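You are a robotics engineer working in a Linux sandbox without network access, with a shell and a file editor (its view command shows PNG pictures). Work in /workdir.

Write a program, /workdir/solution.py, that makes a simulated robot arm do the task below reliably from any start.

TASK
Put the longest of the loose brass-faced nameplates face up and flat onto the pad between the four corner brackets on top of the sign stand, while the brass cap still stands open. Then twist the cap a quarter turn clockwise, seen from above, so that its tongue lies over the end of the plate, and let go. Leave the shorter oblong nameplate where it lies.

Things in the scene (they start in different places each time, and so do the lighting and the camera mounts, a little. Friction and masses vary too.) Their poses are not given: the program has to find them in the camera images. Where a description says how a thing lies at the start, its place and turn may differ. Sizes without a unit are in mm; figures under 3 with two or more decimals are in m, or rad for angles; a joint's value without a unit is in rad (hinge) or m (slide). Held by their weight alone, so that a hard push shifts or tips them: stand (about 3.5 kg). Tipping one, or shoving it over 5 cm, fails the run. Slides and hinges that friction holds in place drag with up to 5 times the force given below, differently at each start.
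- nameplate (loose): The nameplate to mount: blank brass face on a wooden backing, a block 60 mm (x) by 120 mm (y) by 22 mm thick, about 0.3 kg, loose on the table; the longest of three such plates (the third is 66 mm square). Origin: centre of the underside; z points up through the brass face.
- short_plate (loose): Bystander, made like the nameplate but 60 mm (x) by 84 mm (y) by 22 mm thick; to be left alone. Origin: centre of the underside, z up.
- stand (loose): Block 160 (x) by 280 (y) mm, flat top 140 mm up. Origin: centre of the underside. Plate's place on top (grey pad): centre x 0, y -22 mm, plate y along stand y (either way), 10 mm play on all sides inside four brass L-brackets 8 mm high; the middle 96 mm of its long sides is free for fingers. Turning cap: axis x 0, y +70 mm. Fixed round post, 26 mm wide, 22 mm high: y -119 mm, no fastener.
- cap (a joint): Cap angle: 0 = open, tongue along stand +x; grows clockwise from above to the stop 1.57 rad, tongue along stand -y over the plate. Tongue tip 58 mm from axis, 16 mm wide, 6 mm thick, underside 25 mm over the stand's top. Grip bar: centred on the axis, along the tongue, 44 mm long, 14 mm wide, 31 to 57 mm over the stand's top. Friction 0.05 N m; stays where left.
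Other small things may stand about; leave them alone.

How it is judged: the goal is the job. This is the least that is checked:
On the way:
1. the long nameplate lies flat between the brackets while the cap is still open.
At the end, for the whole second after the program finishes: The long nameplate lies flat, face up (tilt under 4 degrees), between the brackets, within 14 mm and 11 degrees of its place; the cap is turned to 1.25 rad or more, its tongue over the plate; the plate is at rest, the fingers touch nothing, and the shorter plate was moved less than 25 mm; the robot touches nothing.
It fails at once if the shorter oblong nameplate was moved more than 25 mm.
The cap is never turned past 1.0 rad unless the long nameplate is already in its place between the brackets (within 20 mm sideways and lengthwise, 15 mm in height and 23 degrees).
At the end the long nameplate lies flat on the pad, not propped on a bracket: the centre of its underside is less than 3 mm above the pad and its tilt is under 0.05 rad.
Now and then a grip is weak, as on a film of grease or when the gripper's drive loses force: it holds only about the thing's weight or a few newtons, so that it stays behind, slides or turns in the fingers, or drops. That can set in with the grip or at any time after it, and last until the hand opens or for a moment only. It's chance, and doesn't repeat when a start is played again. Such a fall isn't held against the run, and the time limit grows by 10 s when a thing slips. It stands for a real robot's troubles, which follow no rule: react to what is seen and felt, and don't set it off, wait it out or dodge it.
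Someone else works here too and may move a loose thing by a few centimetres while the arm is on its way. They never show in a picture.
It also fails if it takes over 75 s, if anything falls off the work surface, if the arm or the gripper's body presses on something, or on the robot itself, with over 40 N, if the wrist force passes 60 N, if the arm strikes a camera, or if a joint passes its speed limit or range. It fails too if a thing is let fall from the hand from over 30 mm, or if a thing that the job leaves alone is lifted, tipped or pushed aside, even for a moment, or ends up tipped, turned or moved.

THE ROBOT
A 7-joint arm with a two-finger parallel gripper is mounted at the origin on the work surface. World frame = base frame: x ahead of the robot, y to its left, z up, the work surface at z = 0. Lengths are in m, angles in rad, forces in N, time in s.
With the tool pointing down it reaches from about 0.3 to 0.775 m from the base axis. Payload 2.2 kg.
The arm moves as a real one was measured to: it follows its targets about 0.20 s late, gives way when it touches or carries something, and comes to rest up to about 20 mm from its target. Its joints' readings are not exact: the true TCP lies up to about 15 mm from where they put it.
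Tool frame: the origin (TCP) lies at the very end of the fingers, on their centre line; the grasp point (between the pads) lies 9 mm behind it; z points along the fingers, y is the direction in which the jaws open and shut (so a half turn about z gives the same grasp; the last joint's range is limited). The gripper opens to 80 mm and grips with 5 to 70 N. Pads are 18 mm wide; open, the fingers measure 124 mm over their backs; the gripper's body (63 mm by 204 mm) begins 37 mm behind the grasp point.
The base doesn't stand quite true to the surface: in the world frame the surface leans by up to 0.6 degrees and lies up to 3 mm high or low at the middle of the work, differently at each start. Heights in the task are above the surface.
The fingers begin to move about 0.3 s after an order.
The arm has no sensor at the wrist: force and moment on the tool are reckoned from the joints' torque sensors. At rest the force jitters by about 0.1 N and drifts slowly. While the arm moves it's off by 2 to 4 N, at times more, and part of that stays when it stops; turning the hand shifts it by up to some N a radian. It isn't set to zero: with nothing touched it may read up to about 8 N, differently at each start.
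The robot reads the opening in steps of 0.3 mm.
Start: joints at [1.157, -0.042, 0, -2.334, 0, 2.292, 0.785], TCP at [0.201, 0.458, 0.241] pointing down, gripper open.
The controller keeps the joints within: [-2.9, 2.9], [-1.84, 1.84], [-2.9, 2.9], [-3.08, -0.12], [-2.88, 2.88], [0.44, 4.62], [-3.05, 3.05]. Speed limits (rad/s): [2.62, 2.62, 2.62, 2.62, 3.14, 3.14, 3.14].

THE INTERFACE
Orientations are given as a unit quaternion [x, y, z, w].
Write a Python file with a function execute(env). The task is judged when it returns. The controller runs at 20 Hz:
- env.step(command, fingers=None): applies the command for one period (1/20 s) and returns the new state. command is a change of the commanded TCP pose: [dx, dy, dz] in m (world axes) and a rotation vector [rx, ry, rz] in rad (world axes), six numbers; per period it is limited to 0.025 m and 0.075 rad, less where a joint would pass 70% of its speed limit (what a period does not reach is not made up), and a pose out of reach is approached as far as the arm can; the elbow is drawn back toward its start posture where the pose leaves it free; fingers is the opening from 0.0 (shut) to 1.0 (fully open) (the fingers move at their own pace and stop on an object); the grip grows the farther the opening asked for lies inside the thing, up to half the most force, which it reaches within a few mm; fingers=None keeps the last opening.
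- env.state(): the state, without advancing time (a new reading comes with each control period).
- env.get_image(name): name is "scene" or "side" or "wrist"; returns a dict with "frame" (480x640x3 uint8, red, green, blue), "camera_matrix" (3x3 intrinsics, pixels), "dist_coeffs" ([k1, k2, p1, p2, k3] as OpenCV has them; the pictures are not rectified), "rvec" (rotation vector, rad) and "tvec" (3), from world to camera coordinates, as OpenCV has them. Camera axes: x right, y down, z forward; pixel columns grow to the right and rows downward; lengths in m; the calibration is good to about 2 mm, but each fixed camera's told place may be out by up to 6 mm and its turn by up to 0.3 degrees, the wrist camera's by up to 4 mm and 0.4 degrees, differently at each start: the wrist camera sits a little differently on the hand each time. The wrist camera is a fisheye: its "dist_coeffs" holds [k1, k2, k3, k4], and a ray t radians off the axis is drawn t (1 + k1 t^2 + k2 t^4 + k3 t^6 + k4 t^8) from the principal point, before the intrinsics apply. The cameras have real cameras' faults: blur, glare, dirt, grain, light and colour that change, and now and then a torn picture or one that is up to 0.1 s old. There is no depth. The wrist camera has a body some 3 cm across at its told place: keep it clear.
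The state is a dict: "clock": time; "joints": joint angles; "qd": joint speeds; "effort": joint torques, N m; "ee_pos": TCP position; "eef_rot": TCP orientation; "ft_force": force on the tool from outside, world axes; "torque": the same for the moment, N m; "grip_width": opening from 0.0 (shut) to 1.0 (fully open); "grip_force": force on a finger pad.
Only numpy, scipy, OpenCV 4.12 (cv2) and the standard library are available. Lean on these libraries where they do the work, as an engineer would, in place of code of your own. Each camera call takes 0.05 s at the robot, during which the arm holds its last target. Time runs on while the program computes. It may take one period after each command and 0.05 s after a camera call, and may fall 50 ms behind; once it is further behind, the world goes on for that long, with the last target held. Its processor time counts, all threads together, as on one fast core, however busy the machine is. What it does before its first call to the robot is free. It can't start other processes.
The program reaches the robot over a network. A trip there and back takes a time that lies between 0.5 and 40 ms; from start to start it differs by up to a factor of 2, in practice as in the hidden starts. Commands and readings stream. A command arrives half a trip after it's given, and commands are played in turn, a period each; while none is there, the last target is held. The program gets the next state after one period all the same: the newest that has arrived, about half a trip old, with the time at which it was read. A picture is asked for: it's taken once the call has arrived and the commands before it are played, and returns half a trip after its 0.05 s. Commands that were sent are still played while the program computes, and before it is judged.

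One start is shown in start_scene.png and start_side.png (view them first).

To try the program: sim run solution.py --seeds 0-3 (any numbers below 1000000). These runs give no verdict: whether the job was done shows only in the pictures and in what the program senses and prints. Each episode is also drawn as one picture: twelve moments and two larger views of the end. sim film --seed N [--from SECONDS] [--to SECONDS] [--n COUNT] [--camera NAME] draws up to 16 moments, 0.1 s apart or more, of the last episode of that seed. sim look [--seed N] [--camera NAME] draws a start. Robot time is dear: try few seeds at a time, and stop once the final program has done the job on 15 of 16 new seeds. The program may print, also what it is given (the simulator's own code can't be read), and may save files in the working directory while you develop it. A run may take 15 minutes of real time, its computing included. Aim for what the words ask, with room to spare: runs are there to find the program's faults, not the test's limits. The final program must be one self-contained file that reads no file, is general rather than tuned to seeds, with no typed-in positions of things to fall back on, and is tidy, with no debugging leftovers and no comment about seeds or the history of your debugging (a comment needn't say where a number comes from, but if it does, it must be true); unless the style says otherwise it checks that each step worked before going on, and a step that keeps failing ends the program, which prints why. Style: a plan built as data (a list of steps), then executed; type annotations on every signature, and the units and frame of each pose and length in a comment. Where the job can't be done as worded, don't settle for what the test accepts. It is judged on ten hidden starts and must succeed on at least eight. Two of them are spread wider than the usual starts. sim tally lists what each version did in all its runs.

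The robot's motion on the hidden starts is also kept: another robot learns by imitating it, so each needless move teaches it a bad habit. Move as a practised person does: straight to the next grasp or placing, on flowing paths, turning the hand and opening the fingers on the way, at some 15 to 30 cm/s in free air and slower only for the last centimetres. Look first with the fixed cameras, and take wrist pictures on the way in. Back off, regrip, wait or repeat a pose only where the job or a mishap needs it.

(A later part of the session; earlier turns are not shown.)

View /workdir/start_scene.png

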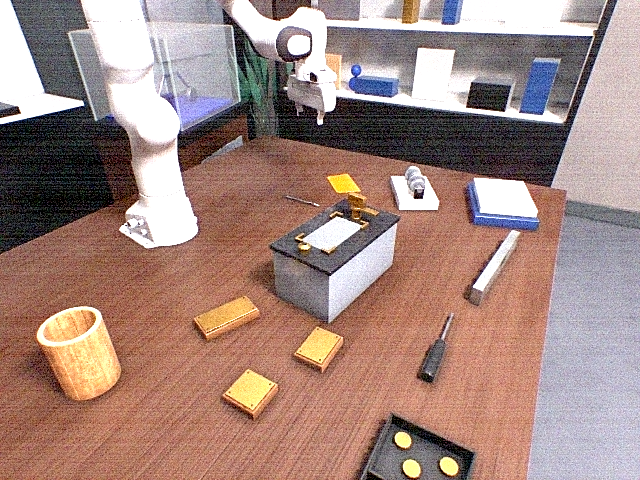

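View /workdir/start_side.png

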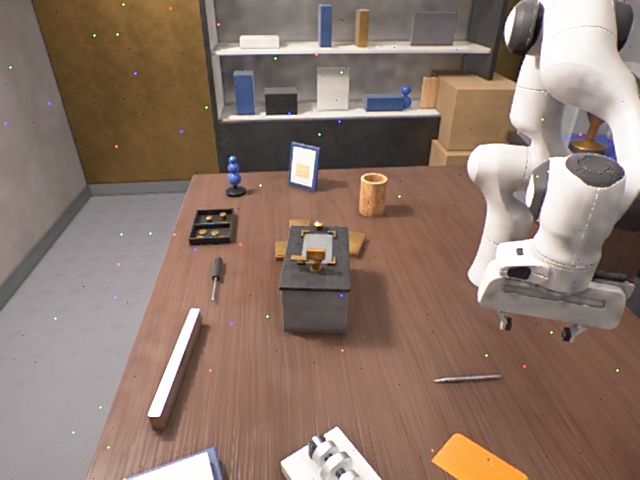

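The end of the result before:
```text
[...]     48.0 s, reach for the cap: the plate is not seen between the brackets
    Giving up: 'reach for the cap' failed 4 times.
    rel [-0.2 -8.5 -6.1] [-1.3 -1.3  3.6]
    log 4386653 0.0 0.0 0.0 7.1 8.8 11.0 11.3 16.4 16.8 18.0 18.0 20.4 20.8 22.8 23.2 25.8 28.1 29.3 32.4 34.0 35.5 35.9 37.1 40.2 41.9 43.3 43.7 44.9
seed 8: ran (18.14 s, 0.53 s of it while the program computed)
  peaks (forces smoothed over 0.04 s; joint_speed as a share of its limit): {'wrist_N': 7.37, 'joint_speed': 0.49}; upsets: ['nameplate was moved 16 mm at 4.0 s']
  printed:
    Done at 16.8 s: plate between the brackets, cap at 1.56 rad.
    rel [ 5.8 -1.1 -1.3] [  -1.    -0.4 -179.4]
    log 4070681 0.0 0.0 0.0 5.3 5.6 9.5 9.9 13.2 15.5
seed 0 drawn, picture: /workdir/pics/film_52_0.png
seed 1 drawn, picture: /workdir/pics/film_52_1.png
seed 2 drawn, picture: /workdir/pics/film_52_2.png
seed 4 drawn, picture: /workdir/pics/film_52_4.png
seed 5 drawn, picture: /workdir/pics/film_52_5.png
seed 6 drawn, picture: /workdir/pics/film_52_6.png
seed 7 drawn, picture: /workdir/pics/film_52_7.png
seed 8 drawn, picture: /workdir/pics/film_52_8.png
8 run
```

```bash
cd /workdir; python3 dev/show.py 4292612 6 24 6 | cut -c1-200
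```

View /workdir/pics/t.png

View /workdir/pics/film_52_7.png

```text
6.10 set the plat [639.3 -49.5 143.6  -0.6  -1.3  98.2] v=0.31 e[10.5  3.0  4.9  0.3] b[15.5 -3.8 -8.3] F[-0.2  5.0 -8.3] Mz=-0.20 w=59.4 g=35
6.40 set the plat [606.1   3.2 188.7  -0.7  -0.7  92.9] v=0.24 e[-2.4  3.8  2.1 -0.0] b[14.2  1.2 -5.9] F[-0.1  3.4 -8.0] Mz=-0.16 w=59.4 g=35
6.60    plate q=0.82[587.6  53.9 194.2  -1.2  -0.8 178.7]
6.60    stand q=0.83[529.6 240.3   5.2  -1.3  -1.4 -16.7]
6.60    stand q=0.84[529.2 240.3   5.0  -1.3  -1.2 -16.6]
6.79 set the plat [569.4  89.0 206.7  -0.8  -0.5  84.9] v=0.29 e[-5.7 -2.4 -2.9 -0.2] b[ 9.7 -0.1 -7.7] F[-0.3  5.6 -8.8] Mz=-0.21 w=59.4 g=35
6.99    plate q=0.82[551.4 140.3 195.6  -1.9  -0.2 171.2]
6.99    stand q=0.87[534.3 240.8   9.3  -1.1  -2.7 -16.4]
7.19 set the plat [529.3 180.9 207.7  -1.6  -0.3  77.3] v=0.29 e[-3.6 -4.3 -2.4 -0.1] b[  4.6   1.2 -10.5] F[ 0.9  6.8 -9.9] Mz=-0.25 w=59.4 g=35
7.39    plate q=0.82[521.7 213.4 195.2  -1.9  -1.4 165.6]
7.39    stand q=0.81[532.9 243.3   8.7   0.1  -2.2 -17.4]
7.39    stand q=0.32[537.4 305.7   8.4   3.7   8.0 -23.0]
7.59 set the plat [511.2 217.1 194.9  -1.4  -2.3  73.5] v=0.06 e[-5.4 -0.8  4.3  0.0] b[-0.4  4.4 -8.9] F[ 1.9  4.5 -9.6] Mz=-0.23 w=59.4 g=35
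7.79    plate q=0.82[517.0 219.3 177.0  -0.8  -2.9 163.9]
7.79    stand q=0.87[531.0 243.2   9.3   0.1  -1.6 -17.4]
7.98 set the plat [513.9 215.5 185.1  -1.1  -2.8  73.0] v=0.02 e[-3.0 -3.0  3.0  0.2] b[-4.6  1.8 -5.7] F[ 1.7  3.6 -8.6] Mz=-0.16 w=59.4 g=35
8.28 set the plat [514.1 216.8 172.2  -0.5  -2.2  72.1] v=0.07 e[-2.1 -2.3  1.2 -0.3] b[-6.2 -0.5 -5.0] F[ 1.2  4.2 -7.7] Mz=-0.19 w=59.4 g=35
8.58 set the plat [514.9 218.0 159.5  -0.1  -1.9  71.8] v=0.01 e[-1.6 -0.9  0.9 -0.9] b[-7.6 -1.3 -5.2] F[ 1.8  4.3 -7.2] Mz=-0.19 w=59.4 g=35
8.83 release the plate
8.88 release the  [515.7 218.3 158.8   0.1  -2.0  72.0] v=0.00 e[-0.6 -0.5  5.3 -0.7] b[-7.6 -1.3 -5.2] F[ 0.5  3.8 -3.0] Mz=-0.18 w=59.4 g=35
9.18 release the  [516.3 218.6 159.2   0.2  -2.1  72.0] v=0.00 e[ 0.2 -0.1  6.0 -0.6] b[-7.6 -1.3 -5.2] F[ 0.2  3.2 -7.6] Mz=-0.12 w=59.4 g=13
9.23 reach for the cap
9.48 reach for th [518.1 219.4 161.0   0.3  -2.3  72.1] v=0.01 e[ 1.8  0.6  2.9 -0.6] b[-6.5 -1.0 -3.3] F[ 1.8  3.3 -6.9] Mz=-0.18 w=79.6 g=0
9.78 reach for th [521.6 220.8 169.3   0.2  -2.2  73.7] v=0.07 e[ 4.7  1.0 -2.3 -0.0] b[-3.5 -0.1 -4.1] F[ 1.1  2.4 -7.6] Mz=-0.17 w=80.1 g=0
10.08 reach for th [523.4 231.7 202.9   0.2  -1.9  84.1] v=0.12 e[ 4.5 -0.3 -2.0  0.3] b[ 0.4 -0.6 -6.5] F[ 0.8  4.8 -5.8] Mz=-0.23 w=80.1 g=0
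10.08    stand q=0.87[532.0 244.5   9.4   0.7  -1.4 -16.8]
10.08    cap 0.11439122344362605
10.08    plate q=0.95[522.2 221.5 147.2   0.4  -1.2 162.6]
10.47 reach for th [524.2 253.7 226.3   0.5  -1.6 102.5] v=0.08 e[-3.0 -0.3  2.5 -2.6] b[-1.4 -0.3 -4.1] F[-0.2  4.1 -6.6] Mz=-0.23 w=80.1 g=0
10.47    stand q=0.87[530.8 244.4  10.4   0.5  -0.5 -16.9]
10.47    cap 0.11849329043775335
10.47    plate q=0.95[523.0 221.9 147.6   0.1  -0.6 162.0]
10.87 reach for th [532.5 277.8 237.4   0.8  -1.0 123.4] v=0.08 e[-5.1 -2.1  4.0 -2.1] b[-5.8 -2.2 -0.5] F[-2.6  2.0 -5.6] Mz=-0.15 w=54.4 g=0
10.87    stand q=0.97[532.0 246.0   9.8   0.8  -0.9 -17.2]
10.87    cap 0.061555328128709744
10.87    plate q=0.82[523.7 222.7 147.3   0.2  -0.6 162.2]
10.87    plate q=0.37[527.3 233.7 147.3   0.1  -0.6 162.3]
11.27 reach for th [546.1 305.1 231.8   1.1  -0.2 147.3] v=0.07 e[-1.4  1.8 -2.0 -2.5] b[-7.8 -1.1 -1.5] F[-3.8  1.3 -5.5] Mz=-0.16 w=43.9 g=0
11.57 reach for th [549.0 309.7 214.8   0.3   0.5 157.7] v=0.07 e[-0.9 -0.2 -1.7 -1.2] b[-8.1 -0.9 -2.7] F[-2.5  1.0 -6.5] Mz=-0.12 w=43.9 g=0
11.87 reach for th [553.6 312.5 197.5   0.7  -0.0 159.5] v=0.05 e[2.8 1.6 1.1 0.3] b[-6.6 -0.2 -2.1] F[-2.9  0.7 -7.1] Mz=-0.13 w=43.9 g=0
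11.97 turn the cap
12.17 turn the cap [554.2 311.8 190.5   0.9  -0.5 159.5] v=0.01 e[4.2 1.5 0.8 0.3] b[-4.8  0.9 -1.6] F[-2.6  0.3 -6.4] Mz=-0.11 w=22.7 g=0
12.47 turn the cap [554.1 309.4 190.2   0.5  -0.7 159.5] v=0.00 e[ 4.0 -0.9  0.2  0.3] b[-4.8  0.9 -1.6] F[-5.5  0.0 -2.9] Mz=-0.22 w=13.7 g=35
12.77 turn the cap [554.0 309.0 190.2   0.1  -0.9 156.4] v=0.00 e[ 4.0 -1.1  0.2  1.2] b[-4.8  0.9 -1.6] F[-5.8 -0.1 -2.2] Mz=0.03 w=13.7 g=35
13.07 turn the cap [552.7 306.7 190.3   0.0  -0.8 140.7] v=0.01 e[ 2.9 -3.0  0.3  1.0] b[-4.8  0.9 -1.6] F[-6.7 -0.9 -1.4] Mz=0.04 w=13.7 g=35
13.37 turn the cap [550.3 304.5 190.3  -0.1  -0.6 121.4] v=0.01 e[ 0.6 -4.3  0.3  0.8] b[-4.8  0.9 -1.6] F[-8.5 -1.2 -1.8] Mz=0.04 w=13.7 g=35
13.67 turn the cap [549.3 303.9 190.4  -0.1  -0.7 102.1] v=0.00 e[-0.8 -4.5  0.4  0.3] b[-4.8  0.9 -1.6] F[-6.1  1.1 -2.5] Mz=-0.04 w=13.7 g=35
13.97 turn the cap [548.9 304.3 190.4  -0.1  -0.9  83.8] v=0.00 e[-1.0 -3.8  0.5  0.2] b[-4.8  0.9 -1.6] F[-6.6  1.2 -2.0] Mz=-0.05 w=13.7 g=35
14.22 let go and check
14.27 let go and c [548.3 304.9 190.5  -0.2  -0.9  74.1] v=0.00 e[-1.6 -3.2  0.5  0.6] b[-4.8  0.9 -1.6] F[-6.0  1.2 -2.4] Mz=-0.04 w=13.7 g=35
14.57 let go and c [548.4 305.0 190.5  -0.1  -1.0  72.4] v=0.00 e[-1.6 -3.0  0.5 -0.3] b[-4.8  0.9 -1.6] F[-4.8  0.6 -4.0] Mz=-0.05 w=14.0 g=13
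14.87 let go and c [551.5 306.5 191.5   0.3  -1.8  71.9] v=0.00 e[ 1.5 -1.5  1.5 -0.9] b[-3.9 -0.4 -0.6] F[ 1.6  3.9 -6.6] Mz=-0.19 w=39.9 g=0
15.17 let go and c [553.9 308.7 200.2   0.6  -2.1  71.9] v=0.09 e[ 3.3  0.1 -5.1 -0.9] b[-2.1 -0.9 -3.4] F[ 0.4  3.2 -7.4] Mz=-0.13 w=43.9 g=0
15.47 let go and c [553.3 310.2 247.6   1.1  -1.6  71.9] v=0.16 e[ 3.9  2.4 -2.4 -0.9] b[ 1.2  1.1 -6.3] F[ 0.7  4.3 -6.0] Mz=-0.18 w=43.9 g=0
15.47    stand q=0.83[535.9 246.6   7.8   1.0  -1.8 -18.8]
15.47    stand q=0.32[560.7 281.8  22.5   2.0   7.0   6.5]
15.47    cap 1.5133518535665842
15.47    stand q=0.84[536.8 249.2   6.3   2.0  -2.1 -18.9]
15.47    stand q=0.28[573.0 275.3   5.5   0.8   4.4   5.4]
15.47    cap 1.510546783257281
15.47    plate q=0.69[523.4 222.8 147.2   0.1  -0.7 160.2]
15.47    plate q=0.48[533.5 276.7 175.3  18.8  -2.9 167.0]
15.47    stand q=0.84[536.8 249.7   6.0   2.3  -2.1 -18.9]
15.47    stand q=0.29[571.8 276.5   6.8   1.5   4.6   5.5]
15.47    cap 1.5103552799615274
15.47    plate q=0.69[523.4 222.7 147.3   0.2  -0.6 160.2]
15.47    plate q=0.43[529.5 255.5 151.2   2.9  -0.7 174.7]
15.47    stand q=0.87[537.0 253.4   5.0   3.3  -2.1 -19.3]
15.47    cap 1.5072660020752349
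15.47    plate q=0.69[523.5 222.6 147.3   0.1  -0.7 160.2]
15.47    plate q=0.43[529.3 255.7 150.9   2.4  -0.6 174.2]
15.47 reach for the cap
15.93    stand q=0.87[537.0 254.7   4.6   3.8  -2.1 -19.3]
15.93    cap 1.5073057525905313
15.93    plate q=0.69[523.4 222.5 147.3   0.1  -0.6 160.3]
15.93    plate q=0.33[531.5 254.9 148.2   0.7  -0.5 179.9]
16.23 reach for th [548.1 306.6 255.6   0.9  -0.6  73.0] v=0.04 e[-2.9 -1.4  4.1 -0.4] b[-0.3  0.9 -2.9] F[ 1.1  4.3 -3.3] Mz=-0.23 w=43.9 g=0
16.33    stand q=0.85[537.0 253.2   5.2   3.6  -2.0 -18.6]
16.33    stand q=0.81[532.5 250.2   9.3   2.1  -0.8 -19.8]
16.33    cap 1.5051124200821413
16.63 reach for th [552.4 306.8 218.9   1.9  -1.4  74.3] v=0.03 e[-1.1 -2.1 -1.5  0.0] b[-1.7 -1.1 -2.0] F[ 0.6  4.7 -6.5] Mz=-0.23 w=43.9 g=0
16.73    stand q=0.86[538.3 251.9   5.1   3.1  -2.5 -18.3]
16.73    cap None
17.02 reach for th [554.5 309.3 219.6   2.6  -1.9  74.9] v=0.01 e[ 1.4  0.9 -0.1 -0.0] b[-0.8 -0.7 -2.7] F[ 1.5  3.0 -5.5] Mz=-0.18 w=43.9 g=0
17.12    stand q=0.81[537.3 248.7   6.9   1.9  -2.4 -18.4]
17.12    stand q=0.37[539.5 277.5   6.3   2.5  -2.6 -23.9]
17.12    cap None
17.42 reach for th [553.8 310.4 217.5   2.8  -2.1  75.2] v=0.01 e[ 1.9  1.8 -1.6 -0.1] b[ 1.0  0.8 -3.6] F[ 1.5  2.5 -6.3] Mz=-0.15 w=43.9 g=0
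17.52    stand q=0.81[537.8 248.6   6.7   1.8  -2.4 -18.2]
17.52    stand q=0.28[521.5 293.6  13.2   3.7  -0.0 -36.1]
17.52    cap 1.5639628403070536
17.81 reach for th [553.0 310.8 217.0   2.8  -2.1  75.3] v=0.00 e[ 1.3  1.8 -1.4  0.0] b[ 2.0  2.4 -4.9] F[ 0.4  2.8 -7.3] Mz=-0.11 w=43.9 g=0
17.91    stand q=0.81[537.6 248.4   6.8   1.7  -2.5 -18.3]
17.91    stand q=0.31[505.9 299.0  12.6   6.8   5.4 -39.4]
17.91    cap None
18.21 reach for th [553.5 309.8 218.6   2.5  -2.4  73.4] v=0.01 e[ 1.7  0.8 -1.0  1.0] b[ 3.4  3.4 -5.9] F[ 1.1  4.0 -6.5] Mz=-0.19 w=43.9 g=0
18.31    stand q=0.84[537.3 247.1   7.7   1.3  -2.5 -18.4]
18.31    stand q=0.29[510.1 300.8  13.9   7.1   3.4 -38.8]
18.31    cap None
18.61 reach for th [553.5 308.3 219.1   1.9  -2.7  72.1] v=0.00 e[ 2.0 -1.0 -0.5  0.2] b[ 5.1  2.7 -6.3] F[ 1.9  2.9 -5.5] Mz=-0.18 w=43.9 g=0
18.61 find the plate
18.91 find the pla [552.2 309.8 218.8   1.5  -2.8  71.9] v=0.01 e[ 1.1  0.1 -0.4  0.0] b[ 5.3  2.6 -6.3] F[ 2.7  2.8 -6.2] Mz=-0.18 w=43.9 g=0
19.21 find the pla [552.0 309.9 218.8   1.5  -2.8  71.9] v=0.00 e[ 0.8  0.5 -0.5 -0.0] b[ 5.3  2.6 -6.3] F[ 2.8  2.8 -6.4] Mz=-0.19 w=65.4 g=0
19.36    stand q=0.86[537.9 247.7   7.1   1.3  -2.7 -18.3]
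19.36    stand q=0.86[537.9 247.7   7.1   1.3  -2.7 -18.3]
19.36    plate q=0.75[309.8 520.4  24.8  -3.7  -7.4  45.2]
19.36    rival q=0.34[317.4 517.6  32.2  -1.1 -11.1  45.9]
19.36    rival q=0.87[304.9 524.3  23.9  -8.3  -9.2  45.7]
19.36    plate q=0.97[318.0 511.7  26.1   3.9   1.1  41.3]
19.36    rival q=0.55[314.0 514.1  24.4   4.3   5.3  40.0]
19.36    rival q=0.72[334.3 503.0  38.0  12.6  -1.8  39.5]
19.36 reach for the plate
19.67 reach for th [551.8 310.3 218.8   1.4  -2.8  71.9] v=0.00 e[ 0.5  0.9 -0.5 -0.0] b[ 5.6  3.0 -6.6] F[ 2.7  3.5 -6.2] Mz=-0.21 w=80.1 g=0
19.82    plate q=0.97[319.7 511.5  28.9   5.1  -0.2  41.2]
20.06 reach for th [530.0 332.5 228.2   1.2  -2.4  76.3] v=0.15 e[ 1.2 -0.2 -0.6 -0.8] b[ 6.3  2.6 -7.1] F[ 1.7  5.1 -6.2] Mz=-0.22 w=80.1 g=0
20.21    plate q=0.96[308.2 520.3  27.8  10.5  -0.7  40.0]
20.46 reach for th [451.3 397.4 216.0   0.4  -1.2  94.1] v=0.24 e[-5.7  2.6  0.5 -1.1] b[ 3.5  4.2 -6.5] F[-1.5  5.5 -6.8] Mz=-0.15 w=80.1 g=0
20.61    plate q=0.14[306.8 518.6  29.4   5.6  -4.4  43.2]
20.61    plate q=0.65[301.4 528.8  38.5  12.7  -4.3  41.2]
20.86 reach for th [373.1 454.3 173.0   0.7  -2.4 111.3] v=0.25 e[-4.4 -6.7  4.9 -0.3] b[-2.4  1.8 -4.3] F[-3.1  4.0 -7.1] Mz=-0.09 w=80.1 g=0
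21.01    plate q=0.12[312.2 500.2  53.4 -17.7  12.9  49.2]
21.01    plate q=0.79[290.0 536.9  49.4  -5.6 -10.4  46.2]
21.25 reach for th [316.1 500.8 116.9   0.9  -2.9 126.2] v=0.23 e[ -1.7 -10.8   4.4  -0.3] b[-6.5 -5.6 -1.4] F[-2.6  2.8 -7.1] Mz=-0.12 w=80.1 g=0
21.40    plate q=0.29[283.2 539.7  35.7   7.2  -7.1  46.2]
21.40    plate q=0.39[276.4 546.6  24.5  10.1 -17.8  48.1]
21.64 reach for th [291.0 534.9  75.0   1.2  -2.4 135.5] v=0.08 e[-0.4 -2.0  2.3 -0.4] b[ -8.6 -10.1  -0.6] F[-2.5  3.1 -7.9] Mz=-0.14 w=80.1 g=0
21.94 reach for th [292.8 539.0  59.4   1.4  -2.5 136.7] v=0.08 e[ 4.0  1.9  1.3 -0.0] b[-6.3 -8.1 -0.5] F[-2.1  2.7 -5.4] Mz=-0.15 w=80.1 g=0
22.24 reach for th [289.4 538.1  39.7   1.2  -2.8 137.3] v=0.05 e[1.8 0.1 0.2 0.2] b[-4.6 -7.9  0.1] F[-2.9  2.6 -6.1] Mz=-0.16 w=80.1 g=0
22.29 grip the plate
22.54 grip the pla [289.7 538.8  36.2   1.1  -3.2 137.5] v=0.01 e[1.4 0.7 0.3 0.5] b[-4.4 -7.8 -0.1] F[-1.7  2.1 -6.0] Mz=-0.13 w=63.6 g=0
22.84 grip the pla [290.5 539.1  36.3   1.1  -3.4 137.5] v=0.00 e[2.5 1.1 0.6 0.5] b[-4.4 -7.8 -0.1] F[-1.8  2.0 -6.4] Mz=-0.12 w=50.1 g=0
23.14 grip the pla [290.4 539.2  36.0   1.1  -3.4 137.5] v=0.00 e[2.4 1.2 0.4 0.5] b[-4.4 -7.8 -0.1] F[-1.7  1.6 -6.4] Mz=-0.09 w=49.9 g=0
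23.44 grip the pla [290.5 539.3  35.8   1.1  -3.4 137.5] v=0.00 e[2.5 1.3 0.2 0.5] b[-4.4 -7.8 -0.1] F[-2.2  2.0 -6.3] Mz=-0.12 w=49.9 g=0
23.69 find the plate
23.74 find the pla [290.5 539.4  35.7   1.1  -3.4 137.5] v=0.00 e[2.5 1.4 0.0 0.5] b[-4.4 -7.8 -0.1] F[-2.1  1.4 -6.3] Mz=-0.10 w=49.9 g=0
```

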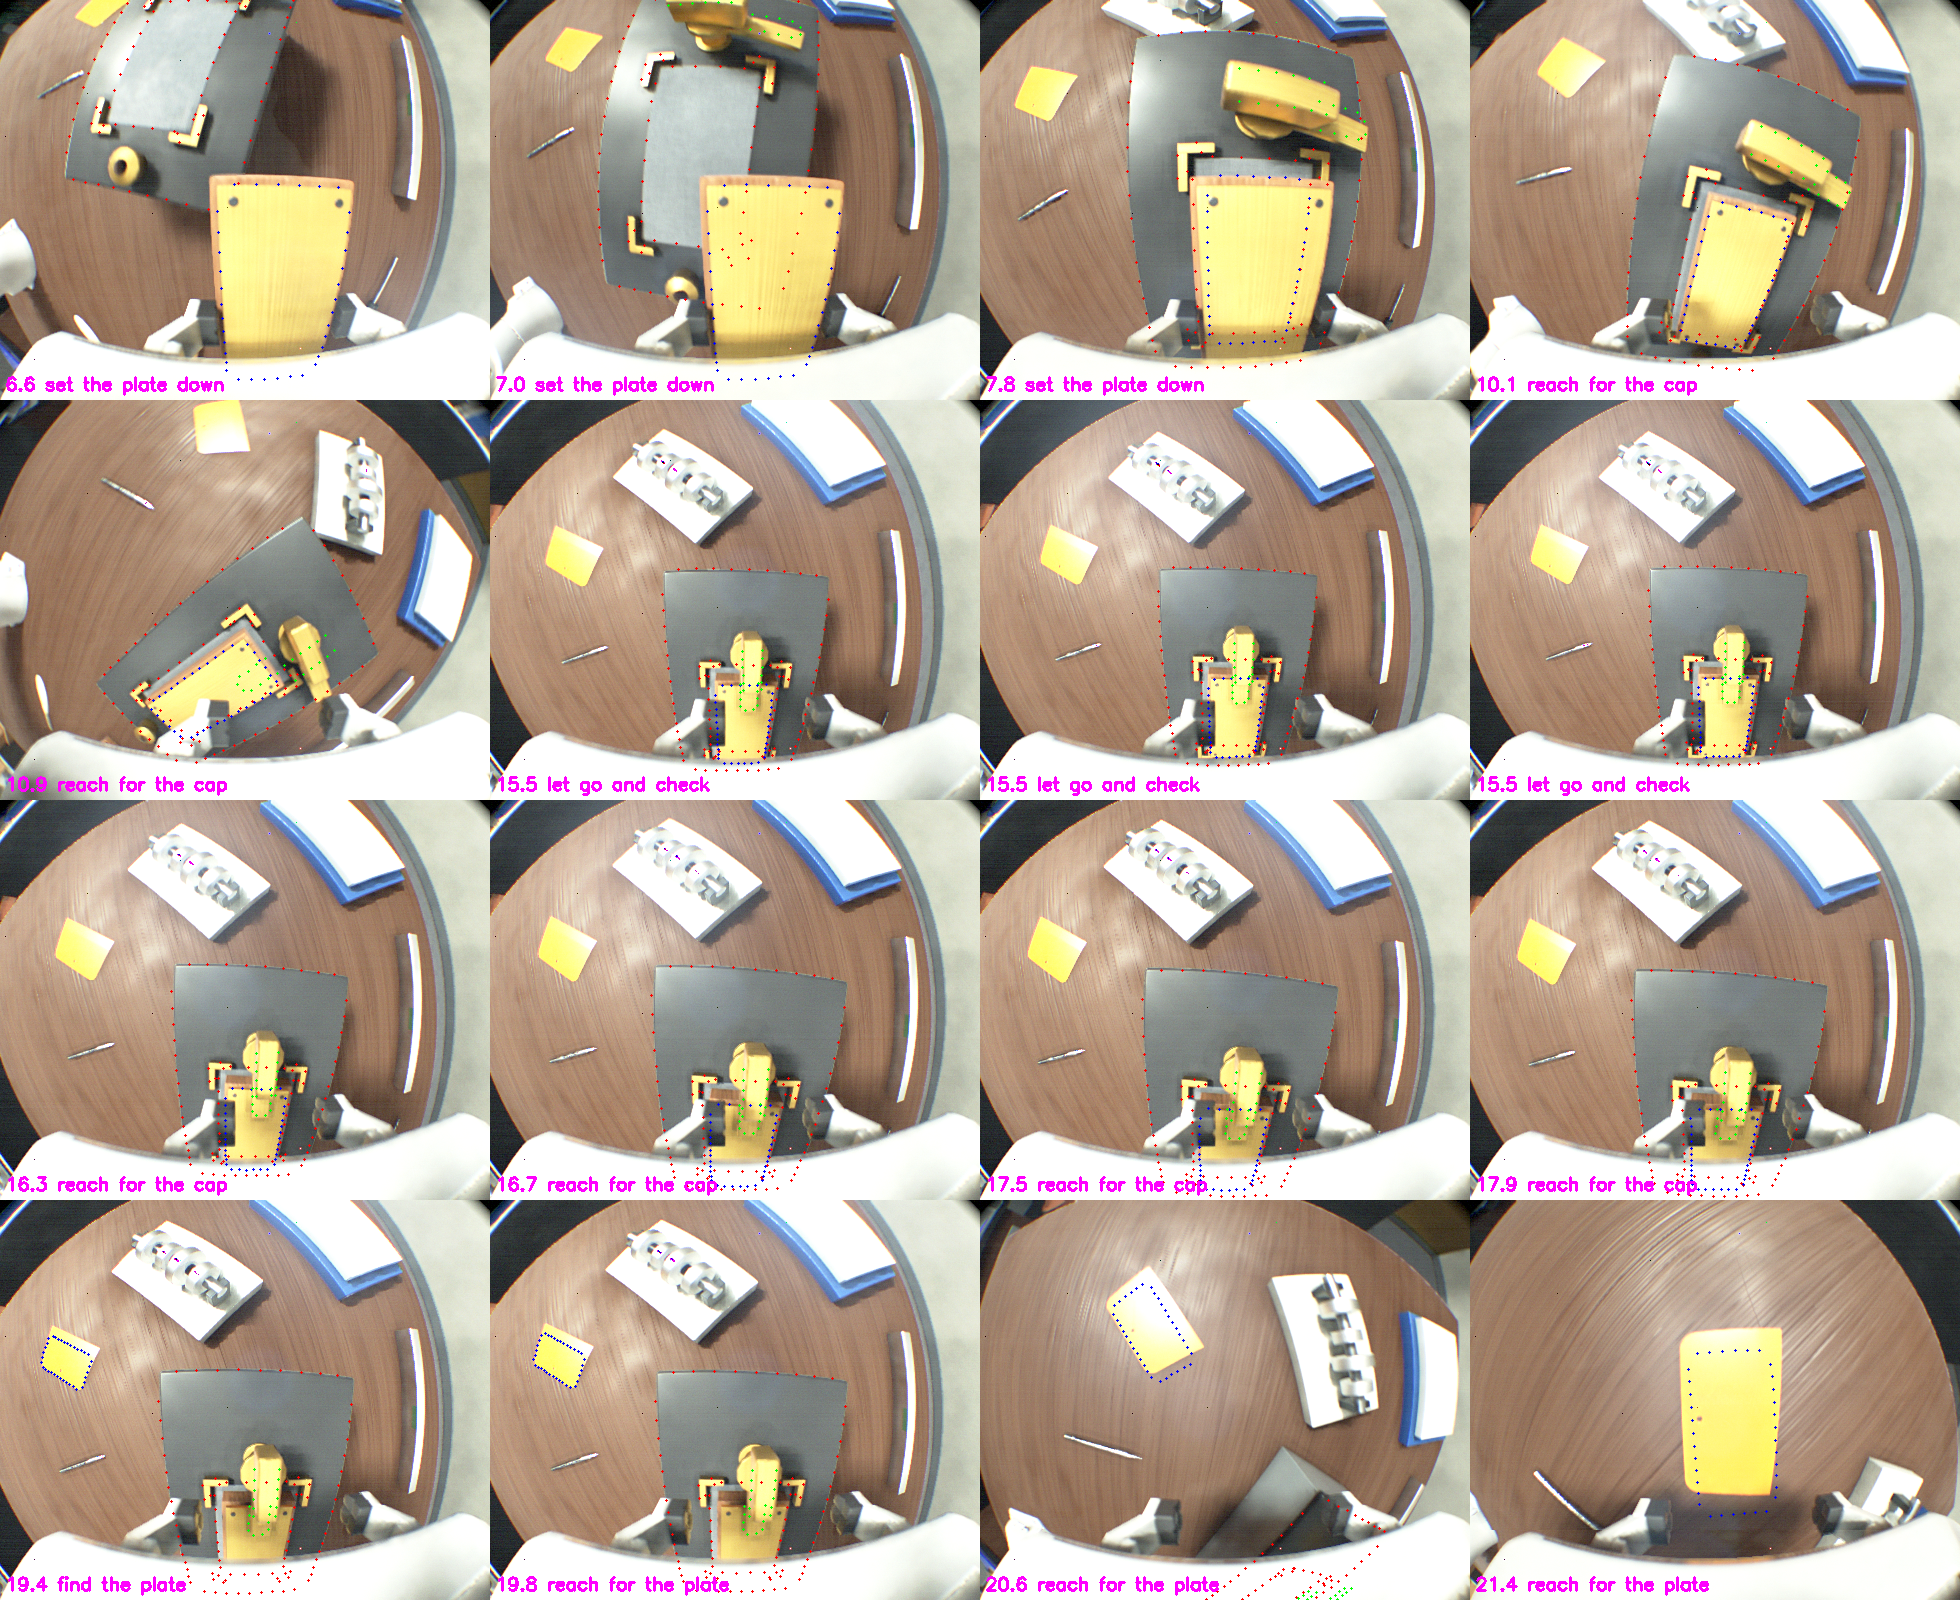

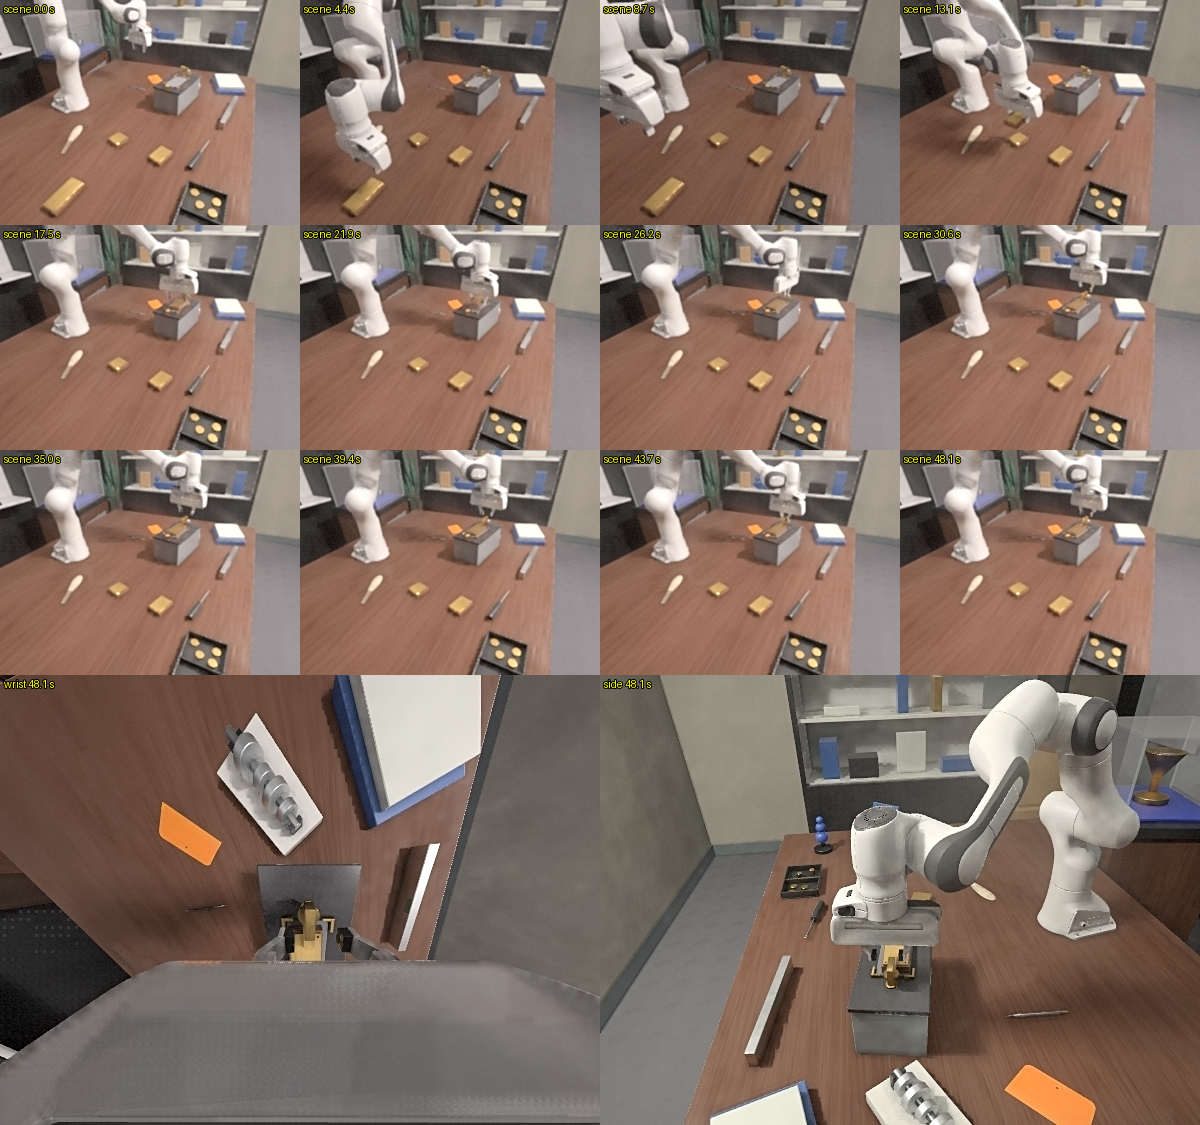

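```bash
cd /workdir; python3 dev/show.py 4355651 7.2 11 2 | cut -c1-200; echo;  python3 dev/show.py 4175252 6.6 8.6 2 | cut -c1-200; echo; python3 dev/show.py 4298351 14.8 17 4 | cut -c1-200
```

View /workdir/pics/t.png

```text
7.38 set the plat [597.3  68.3 234.2  -0.1   0.1  96.2] v=0.28 e[-7.8 -1.7  2.2  0.1] b[-9.8  1.3 -1.3] F[ 2.9 -1.9 -3.3] Mz=-0.21 w=59.4 g=35
7.47 set the plat [607.8  84.1 231.0  -0.4   0.4  97.5] v=0.16 e[-6.3  2.3 -0.9 -0.1] b[-11.4   2.3  -2.1] F[ 0.2 -2.9 -5.3] Mz=-0.10 w=59.4 g=35
7.58 set the plat [621.2  98.4 232.4  -1.2   0.7  99.4] v=0.23 e[-6.6 -2.2 -3.8 -0.1] b[-12.3   2.3  -3.6] F[ 0.7 -4.0 -3.8] Mz=-0.11 w=59.4 g=35
7.58    plate q=0.81[ 626.9  107.7  228.5   -1.1    0.6 -169.4]
7.58    stand q=0.85[662.8 173.6   0.7  -0.6  -0.9  14.4]
7.58    stand q=0.85[662.8 173.6   0.7  -0.6  -0.9  14.4]
7.77 set the plat [650.6 137.1 232.2  -1.7   0.3 102.8] v=0.23 e[-4.3 -5.4 -0.9 -0.2] b[-13.0   0.3  -3.7] F[ 2.5 -0.4 -2.3] Mz=-0.11 w=59.4 g=35
7.87 set the plat [658.2 148.8 223.7  -1.7   0.4 103.5] v=0.15 e[-1.9  0.9 -0.9 -0.2] b[-13.7   1.2  -3.6] F[ 3.0 -1.6 -3.2] Mz=-0.19 w=59.4 g=35
7.97 set the plat [662.5 153.5 208.6  -1.7   0.7 103.8] v=0.18 e[-0.9  3.6 -3.0 -0.3] b[-13.5   3.0  -5.0] F[ 3.2 -2.6 -2.9] Mz=-0.24 w=59.4 g=35
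8.07 set the plat [665.7 154.6 188.6  -1.6   0.9 103.9] v=0.20 e[ 0.2  3.0 -5.9 -0.4] b[-13.2   3.8  -7.2] F[ 1.2 -1.4 -3.5] Mz=-0.08 w=59.4 g=35
8.17 set the plat [668.1 154.7 170.8  -1.5   0.8 103.8] v=0.17 e[ 0.5  2.0 -4.7 -0.6] b[-13.1   3.7  -8.1] F[ 2.3 -2.4 -5.1] Mz=-0.20 w=59.4 g=35
8.27 set the plat [670.7 154.6 159.0  -1.4   0.5 103.8] v=0.11 e[ 2.5  1.9 -6.4 -0.6] b[-12.3   4.3  -9.6] F[ 0.1 -2.7 -5.1] Mz=-0.01 w=59.4 g=35
8.37 set the plat [673.1 154.7 152.6  -1.2  -0.0 103.8] v=0.06 e[ 4.8  1.8 -5.2 -0.7] b[-10.6   4.9 -10.9] F[-1.5 -3.7 -1.9] Mz=0.19 w=59.4 g=35
8.47 set the plat [673.0 154.4 149.4  -1.2  -0.2 103.8] v=0.03 e[ 5.8  1.7 -2.2 -0.6] b[ -8.8   5.3 -10.8] F[-0.4 -2.3 -3.4] Mz=-0.01 w=59.4 g=35
8.57 set the plat [673.3 154.2 148.5  -1.1  -0.5 104.0] v=0.00 e[ 5.8  1.5  1.1 -0.6] b[-7.6  5.7 -9.8] F[-2.3 -3.1  1.0] Mz=0.10 w=59.4 g=35
8.67 set the plat [673.5 154.3 148.5  -1.0  -0.7 104.2] v=0.00 e[ 6.0  1.4  4.4 -0.3] b[-7.6  5.7 -9.8] F[-1.3 -2.5  1.0] Mz=0.04 w=59.4 g=35
8.77 set the plat [673.5 154.3 148.5  -1.0  -0.9 104.3] v=0.00 e[ 6.1  1.5  6.1 -0.2] b[-7.6  5.7 -9.8] F[-0.5 -2.1  1.4] Mz=-0.00 w=59.4 g=35
8.82 release the plate
8.87 release the  [673.6 154.3 148.3  -0.9  -1.1 104.3] v=0.00 e[ 6.1  1.5  7.0 -0.1] b[-7.6  5.7 -9.8] F[-1.4 -2.1  3.6] Mz=0.04 w=59.4 g=35
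8.97 release the  [673.6 154.3 148.4  -0.9  -1.2 104.4] v=0.01 e[ 6.2  1.4  8.3 -0.1] b[-7.6  5.7 -9.8] F[-1.6 -1.6  2.0] Mz=0.03 w=59.4 g=35
9.07 release the  [673.7 154.1 149.6  -0.9  -1.2 104.4] v=0.01 e[ 6.3  1.5 10.2 -0.0] b[-7.6  5.7 -9.8] F[ 1.0 -2.1 -3.5] Mz=-0.12 w=59.4 g=35
9.17 release the  [673.8 153.2 149.4  -1.0  -1.2 104.3] v=0.01 e[ 6.3  0.9  6.8 -0.0] b[-7.6  5.7 -9.8] F[ 1.2 -3.1 -2.8] Mz=-0.13 w=59.6 g=12
9.22 reach for the cap
9.27 reach for th [674.3 152.5 150.0  -1.0  -1.3 104.3] v=0.01 e[ 6.6  0.0  2.2 -0.1] b[-7.6  5.7 -9.8] F[ 1.4 -1.8 -1.9] Mz=-0.10 w=66.4 g=0
9.37 reach for th [674.7 151.9 151.0  -1.0  -1.4 104.2] v=0.01 e[ 7.1 -0.7  3.1 -0.2] b[-4.0  5.4 -8.3] F[ 1.3 -1.8 -1.2] Mz=-0.09 w=75.8 g=0
9.47 reach for th [674.9 151.8 151.8  -1.0  -1.5 104.2] v=0.01 e[ 7.5 -1.0  3.9 -0.2] b[-2.1  5.0 -7.2] F[ 1.8 -2.2 -1.9] Mz=-0.14 w=79.6 g=0
9.57 reach for th [674.6 151.7 153.0  -1.0  -1.5 104.3] v=0.02 e[ 7.4 -1.0  3.9 -0.1] b[-0.6  4.8 -6.3] F[ 1.8 -2.1 -1.9] Mz=-0.15 w=79.8 g=0
9.67 reach for th [674.7 151.8 156.7  -0.9  -1.8 104.4] v=0.05 e[ 7.1 -1.1  3.0 -0.1] b[ 1.0  4.5 -5.9] F[ 2.2 -2.1 -2.4] Mz=-0.19 w=80.1 g=0
9.77 reach for th [675.0 152.0 165.2  -0.8  -2.1 104.4] v=0.10 e[ 7.6 -0.9  1.6 -0.0] b[ 3.1  4.3 -5.8] F[ 0.2 -2.4 -2.5] Mz=0.01 w=80.1 g=0
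9.87 reach for th [673.4 151.9 180.4  -0.7  -2.0 104.2] v=0.17 e[ 6.9 -1.0  0.2 -0.1] b[ 4.8  4.0 -5.9] F[ 1.3 -2.5 -3.1] Mz=-0.10 w=80.1 g=0
9.97 reach for th [670.5 152.3 198.0  -0.5  -1.8 104.0] v=0.18 e[ 4.8 -1.3  0.3 -0.0] b[ 5.5  3.6 -5.9] F[ 1.7 -2.8 -3.3] Mz=-0.13 w=80.1 g=0
10.07 reach for th [667.0 153.6 214.6  -0.3  -1.6 103.0] v=0.16 e[ 1.7 -1.6  1.4  0.4] b[ 5.3  3.1 -5.3] F[ 1.8 -2.9 -1.7] Mz=-0.14 w=80.1 g=0
10.07    stand q=0.85[660.2 172.8   3.1  -0.2  -0.7  14.9]
10.07    stand q=0.85[660.2 172.8   3.1  -0.2  -0.7  14.9]
10.07    cap 0.00984481367514501
10.07    plate q=0.97[ 674.2  151.8  140.9   -1.7   -0.9 -165.7]
10.26 reach for th [661.0 161.1 233.3  -0.2  -1.4  96.5] v=0.08 e[-3.1 -3.2  4.3  0.7] b[ 4.1  2.0 -3.6] F[ 1.4 -2.9 -0.6] Mz=-0.19 w=80.1 g=0
10.36 reach for th [659.0 166.4 234.7  -0.3  -1.3  93.8] v=0.05 e[-4.3 -1.5  3.6  2.3] b[ 2.7  1.6 -2.7] F[ 2.2 -3.2 -1.6] Mz=-0.19 w=80.1 g=0
10.46 reach for th [656.9 172.2 234.4  -0.2  -1.1  88.4] v=0.07 e[-4.6 -0.9  1.7  2.9] b[ 1.6  1.6 -2.8] F[ 2.6 -2.9 -1.6] Mz=-0.27 w=73.8 g=0
10.46    stand q=0.91[660.6 172.8   3.4  -0.2  -1.0  15.0]
10.46    cap 0.01204783224767428
10.46    plate q=0.97[ 674.1  150.8  140.5   -2.4   -1.1 -165.6]
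10.66 reach for th [652.2 186.6 234.1  -0.4  -1.0  75.3] v=0.08 e[-3.7 -1.2 -0.6  4.0] b[ 0.5  1.3 -3.1] F[ 1.3 -3.9 -1.2] Mz=-0.32 w=54.4 g=0
10.76 reach for th [650.6 191.8 234.2  -0.4  -1.0  70.9] v=0.05 e[-3.9  0.9 -1.0  5.1] b[-0.7  1.7 -3.4] F[ 1.0 -4.6 -2.1] Mz=-0.28 w=45.9 g=0
10.86 reach for th [649.2 196.7 234.3  -0.3  -1.0  64.2] v=0.06 e[-3.7  0.4 -1.0  4.1] b[-1.6  1.9 -3.6] F[ 1.7 -3.2 -1.0] Mz=-0.25 w=44.2 g=0
10.86    stand q=0.84[663.2 174.8   4.3   0.3  -2.6  15.1]
10.86    stand q=0.84[663.2 174.8   4.3   0.3  -2.6  15.1]
10.86    cap 0.010866551235053312
10.86    plate q=0.82[ 672.4  150.9  140.1   -2.2   -1.1 -165.3]
10.86    plate q=0.82[ 672.4  151.0  140.2   -2.1   -1.1 -165.3]

6.67 set the plat [648.3 101.2 237.8  -1.7  -0.2  76.4] v=0.19 e[-3.5 -2.1 -1.9  0.4] b[-14.5   0.7   1.0] F[-2.9 -0.6 -3.6] Mz=-0.16 w=59.4 g=35
6.78 set the plat [661.2 111.0 226.5  -1.5   0.1  75.6] v=0.20 e[-2.2  0.2 -5.8  0.4] b[-14.7   1.4  -1.4] F[-4.4  0.3 -2.3] Mz=-0.29 w=59.4 g=35
6.78    plate q=0.81[666.3 113.5 214.9  -2.9   0.6 165.8]
6.78    stand q=0.86[683.0 139.3   1.0   0.4  -0.5 -14.4]
6.95 set the plat [672.7 118.2 194.8  -1.6   1.5  74.9] v=0.20 e[-0.8  1.1 -9.2  0.3] b[-14.3   2.0  -4.5] F[-4.5 -0.2 -3.8] Mz=-0.29 w=59.4 g=35
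7.05 set the plat [675.2 118.7 180.1  -1.6   1.9  74.7] v=0.13 e[-0.3  1.2 -9.8  0.2] b[-14.7   2.2  -7.1] F[-3.9 -0.0 -3.5] Mz=-0.24 w=59.4 g=35
7.15 set the plat [678.4 119.1 170.1  -1.3   1.4  74.5] v=0.10 e[ 2.0  1.8 -9.8 -0.1] b[-13.9   2.8  -9.5] F[-4.0 -1.2 -3.9] Mz=-0.24 w=59.4 g=35
7.25 set the plat [681.5 119.1 163.5  -0.9   0.8  74.3] v=0.07 e[ 5.4  2.4 -7.7 -0.7] b[-11.8   3.6 -10.7] F[-3.6  0.1 -3.6] Mz=-0.22 w=59.4 g=35
7.35 set the plat [682.8 118.5 159.2  -0.5   0.3  74.2] v=0.04 e[ 7.7  2.2 -1.0 -1.1] b[-9.4  4.2 -9.8] F[-4.2  0.6 -3.1] Mz=-0.20 w=59.4 g=35
7.45 set the plat [684.0 118.3 157.7  -0.1  -0.2  74.4] v=0.02 e[ 8.4  1.7  2.5 -1.2] b[-7.4  4.5 -8.3] F[-5.4 -0.9  0.0] Mz=-0.23 w=59.4 g=35
7.55 set the plat [684.9 118.1 157.0   0.2  -0.6  74.7] v=0.01 e[ 9.9  1.7  6.4 -1.0] b[-7.4  4.5 -8.3] F[-6.0 -0.4  2.9] Mz=-0.26 w=59.4 g=35
7.65 set the plat [685.0 118.1 156.9   0.4  -0.9  74.8] v=0.00 e[10.3  1.6  8.7 -0.8] b[-7.4  4.5 -8.3] F[-4.7 -0.4  0.3] Mz=-0.31 w=59.4 g=35
7.75 set the plat [685.0 118.1 156.8   0.5  -1.1  74.9] v=0.00 e[10.3  1.6  9.8 -0.7] b[-7.4  4.5 -8.3] F[-4.8 -0.4  1.5] Mz=-0.30 w=59.4 g=35
7.85 set the plat [685.0 118.1 156.7   0.6  -1.2  74.9] v=0.00 e[10.2  1.6 10.8 -0.7] b[-7.4  4.5 -8.3] F[-4.5 -0.5  3.0] Mz=-0.26 w=59.4 g=35
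7.95 set the plat [685.0 118.1 156.5   0.6  -1.3  74.8] v=0.00 e[10.2  1.6 12.8 -0.7] b[-7.4  4.5 -8.3] F[-5.0  0.1  4.6] Mz=-0.23 w=59.4 g=35
8.05 set the plat [684.9 118.1 156.4   0.7  -1.4  74.8] v=0.00 e[10.2  1.6 15.7 -0.7] b[-7.4  4.5 -8.3] F[-5.2 -0.0  5.9] Mz=-0.22 w=59.4 g=35
8.15 set the plat [684.9 118.1 156.3   0.7  -1.5  74.8] v=0.00 e[10.2  1.6 18.6 -0.8] b[-7.4  4.5 -8.3] F[-5.9 -0.1  7.5] Mz=-0.20 w=59.4 g=35
8.25 set the plat [684.9 118.1 156.2   0.8  -1.6  74.8] v=0.00 e[10.2  1.7 21.5 -0.8] b[-7.4  4.5 -8.3] F[-6.0  0.1  9.3] Mz=-0.18 w=59.4 g=35
8.35 set the plat [684.9 118.2 156.1   0.8  -1.7  74.8] v=0.00 e[10.2  1.7 24.4 -0.8] b[-7.4  4.5 -8.3] F[-6.9  0.0 10.8] Mz=-0.18 w=59.4 g=35
8.40 find the stand
8.45 find the sta [684.9 118.2 156.0   0.9  -1.7  74.8] v=0.00 e[10.1  1.7 27.3 -0.8] b[-7.4  4.5 -8.3] F[-7.3  0.1 12.1] Mz=-0.18 w=59.4 g=35
8.55 find the sta [684.9 118.2 155.9   0.9  -1.8  74.8] v=0.00 e[10.1  1.7 30.2 -0.8] b[-2.2  5.4  6.8] F[-7.0 -0.1 12.6] Mz=-0.16 w=59.4 g=35

14.82 let go and check
14.87 let go and c [ 644.6  188.1  183.0   -0.3   -2.2 -103.7] v=0.00 e[ 0.6 -1.6  0.5  0.8] b[-2.5 -0.6 -2.2] F[ 0.6 -1.2 -5.2] Mz=0.30 w=13.7 g=35
15.07 let go and c [ 644.6  188.1  183.0   -0.3   -2.2 -104.8] v=0.00 e[ 0.1 -2.0  0.5  0.1] b[-2.5 -0.6 -2.2] F[ 0.1  0.3 -5.2] Mz=0.19 w=13.7 g=35
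15.27 let go and c [ 644.5  188.4  182.6   -0.3   -2.1 -105.2] v=0.01 e[-0.0 -2.1  0.2 -0.4] b[-2.5 -0.6 -2.2] F[-2.3 -0.8 -5.4] Mz=0.12 w=21.5 g=0
15.47 let go and c [ 644.1  189.9  182.6   -0.3   -2.1 -105.3] v=0.01 e[-0.5 -0.7  0.1 -0.6] b[-2.8 -1.5 -2.1] F[-1.7 -0.2 -3.9] Mz=0.06 w=40.7 g=0
15.67 let go and c [ 645.4  191.1  187.1   -0.3   -2.0 -105.3] v=0.05 e[ 0.1  0.5 -1.5 -0.5] b[-2.8 -1.1 -2.9] F[-1.6 -0.2 -6.0] Mz=0.07 w=43.9 g=0
15.87 let go and c [ 648.5  192.3  209.6   -0.2   -1.8 -105.3] v=0.15 e[ 3.3  1.9 -3.5 -0.5] b[-1.0 -0.1 -4.8] F[-1.4  0.2 -5.4] Mz=0.05 w=43.9 g=0
16.07 let go and c [ 648.0  192.5  241.2    0.1   -1.9 -105.3] v=0.14 e[ 4.0  2.4 -0.3 -0.5] b[ 1.1  1.2 -4.8] F[-2.3 -0.4 -5.3] Mz=0.08 w=43.9 g=0
16.07    stand q=0.66[631.9 122.0   4.5   0.0  -1.8 -14.9]
16.07    stand q=0.66[632.0 121.9   4.5   0.0  -1.9 -14.9]
16.07    stand q=0.67[632.3 121.9   4.4   0.0  -1.9 -14.9]
16.07    stand q=0.67[632.3 121.9   4.4   0.1  -1.9 -14.9]
16.07    stand q=0.67[631.8 122.2   4.3   0.2  -1.6 -14.8]
16.07    stand q=0.67[631.9 122.3   4.3   0.1  -1.7 -14.8]
16.07    stand q=0.68[631.9 122.3   4.2   0.2  -1.6 -14.8]
16.07    stand q=0.68[632.1 122.3   4.3   0.2  -1.7 -14.8]
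16.07 find the stand
16.60 find the sta [ 644.3  191.8  253.8    0.2   -1.5 -105.3] v=0.02 e[ 0.4  1.8  0.9 -0.6] b[ 1.5  2.5 -4.0] F[-2.1 -0.4 -7.8] Mz=0.08 w=43.9 g=0
16.80 find the sta [ 643.7  191.7  282.0   -0.0   -0.2 -105.3] v=0.18 e[-1.4  1.3 -2.1 -0.6] b[ 0.3  3.0 -4.0] F[-1.7 -0.0 -5.6] Mz=0.05 w=43.9 g=0
16.85    stand q=0.84[631.4 121.4   4.2   0.1  -1.2 -14.9]
16.85    stand q=0.51[619.6  78.0   3.7  -0.3  -0.9 165.2]
16.85    stand q=0.48[636.1 140.2   3.7   0.3  -1.0 -15.1]
16.85    stand q=0.26[641.3 167.2   3.8  -1.8   1.0 164.1]
16.85    stand q=0.32[653.1 206.7  -1.5  -5.1   1.9 -16.4]
16.85    stand q=0.56[619.2 128.3  -0.6   0.5  -0.8 166.3]
16.85    stand q=0.51[628.5 139.4  -0.6  -0.0  -0.5 166.4]
16.85    stand q=0.37[667.6 185.4   6.9  -1.4   3.6 -10.8]
16.85    stand q=0.28[664.6 169.9   7.3  -1.4   3.5 -11.0]
16.85    stand q=0.60[622.5 164.3  -4.5  -3.0   0.5 -10.8]
16.85    stand q=0.43[668.7 153.2  10.7   0.3   1.2 165.2]
16.85    stand q=0.39[664.0 147.5  10.5   1.0   0.9 165.9]
16.85    stand q=0.48[ 661.1  119.0   -3.1   -0.0   -0.0 -173.9]
16.85    stand q=0.48[608.6  63.2   0.1  -1.4   0.5 165.3]
16.85    stand q=0.87[627.7 138.2   0.1  -0.1   0.1 -13.4]
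16.85    stand q=0.72[618.7 134.0  -0.7   1.5  -0.6 -14.5]
16.85    stand q=0.32[621.0 110.7  -0.3   0.1   0.0 -13.7]
16.85    stand q=0.30[ 542.4 -370.6   -0.1   -0.1    0.1  -19.5]
16.85    stand q=0.35[ 537.2 -387.3   -0.4    2.5   -0.8  164.3]
16.85 reach for the cap
```

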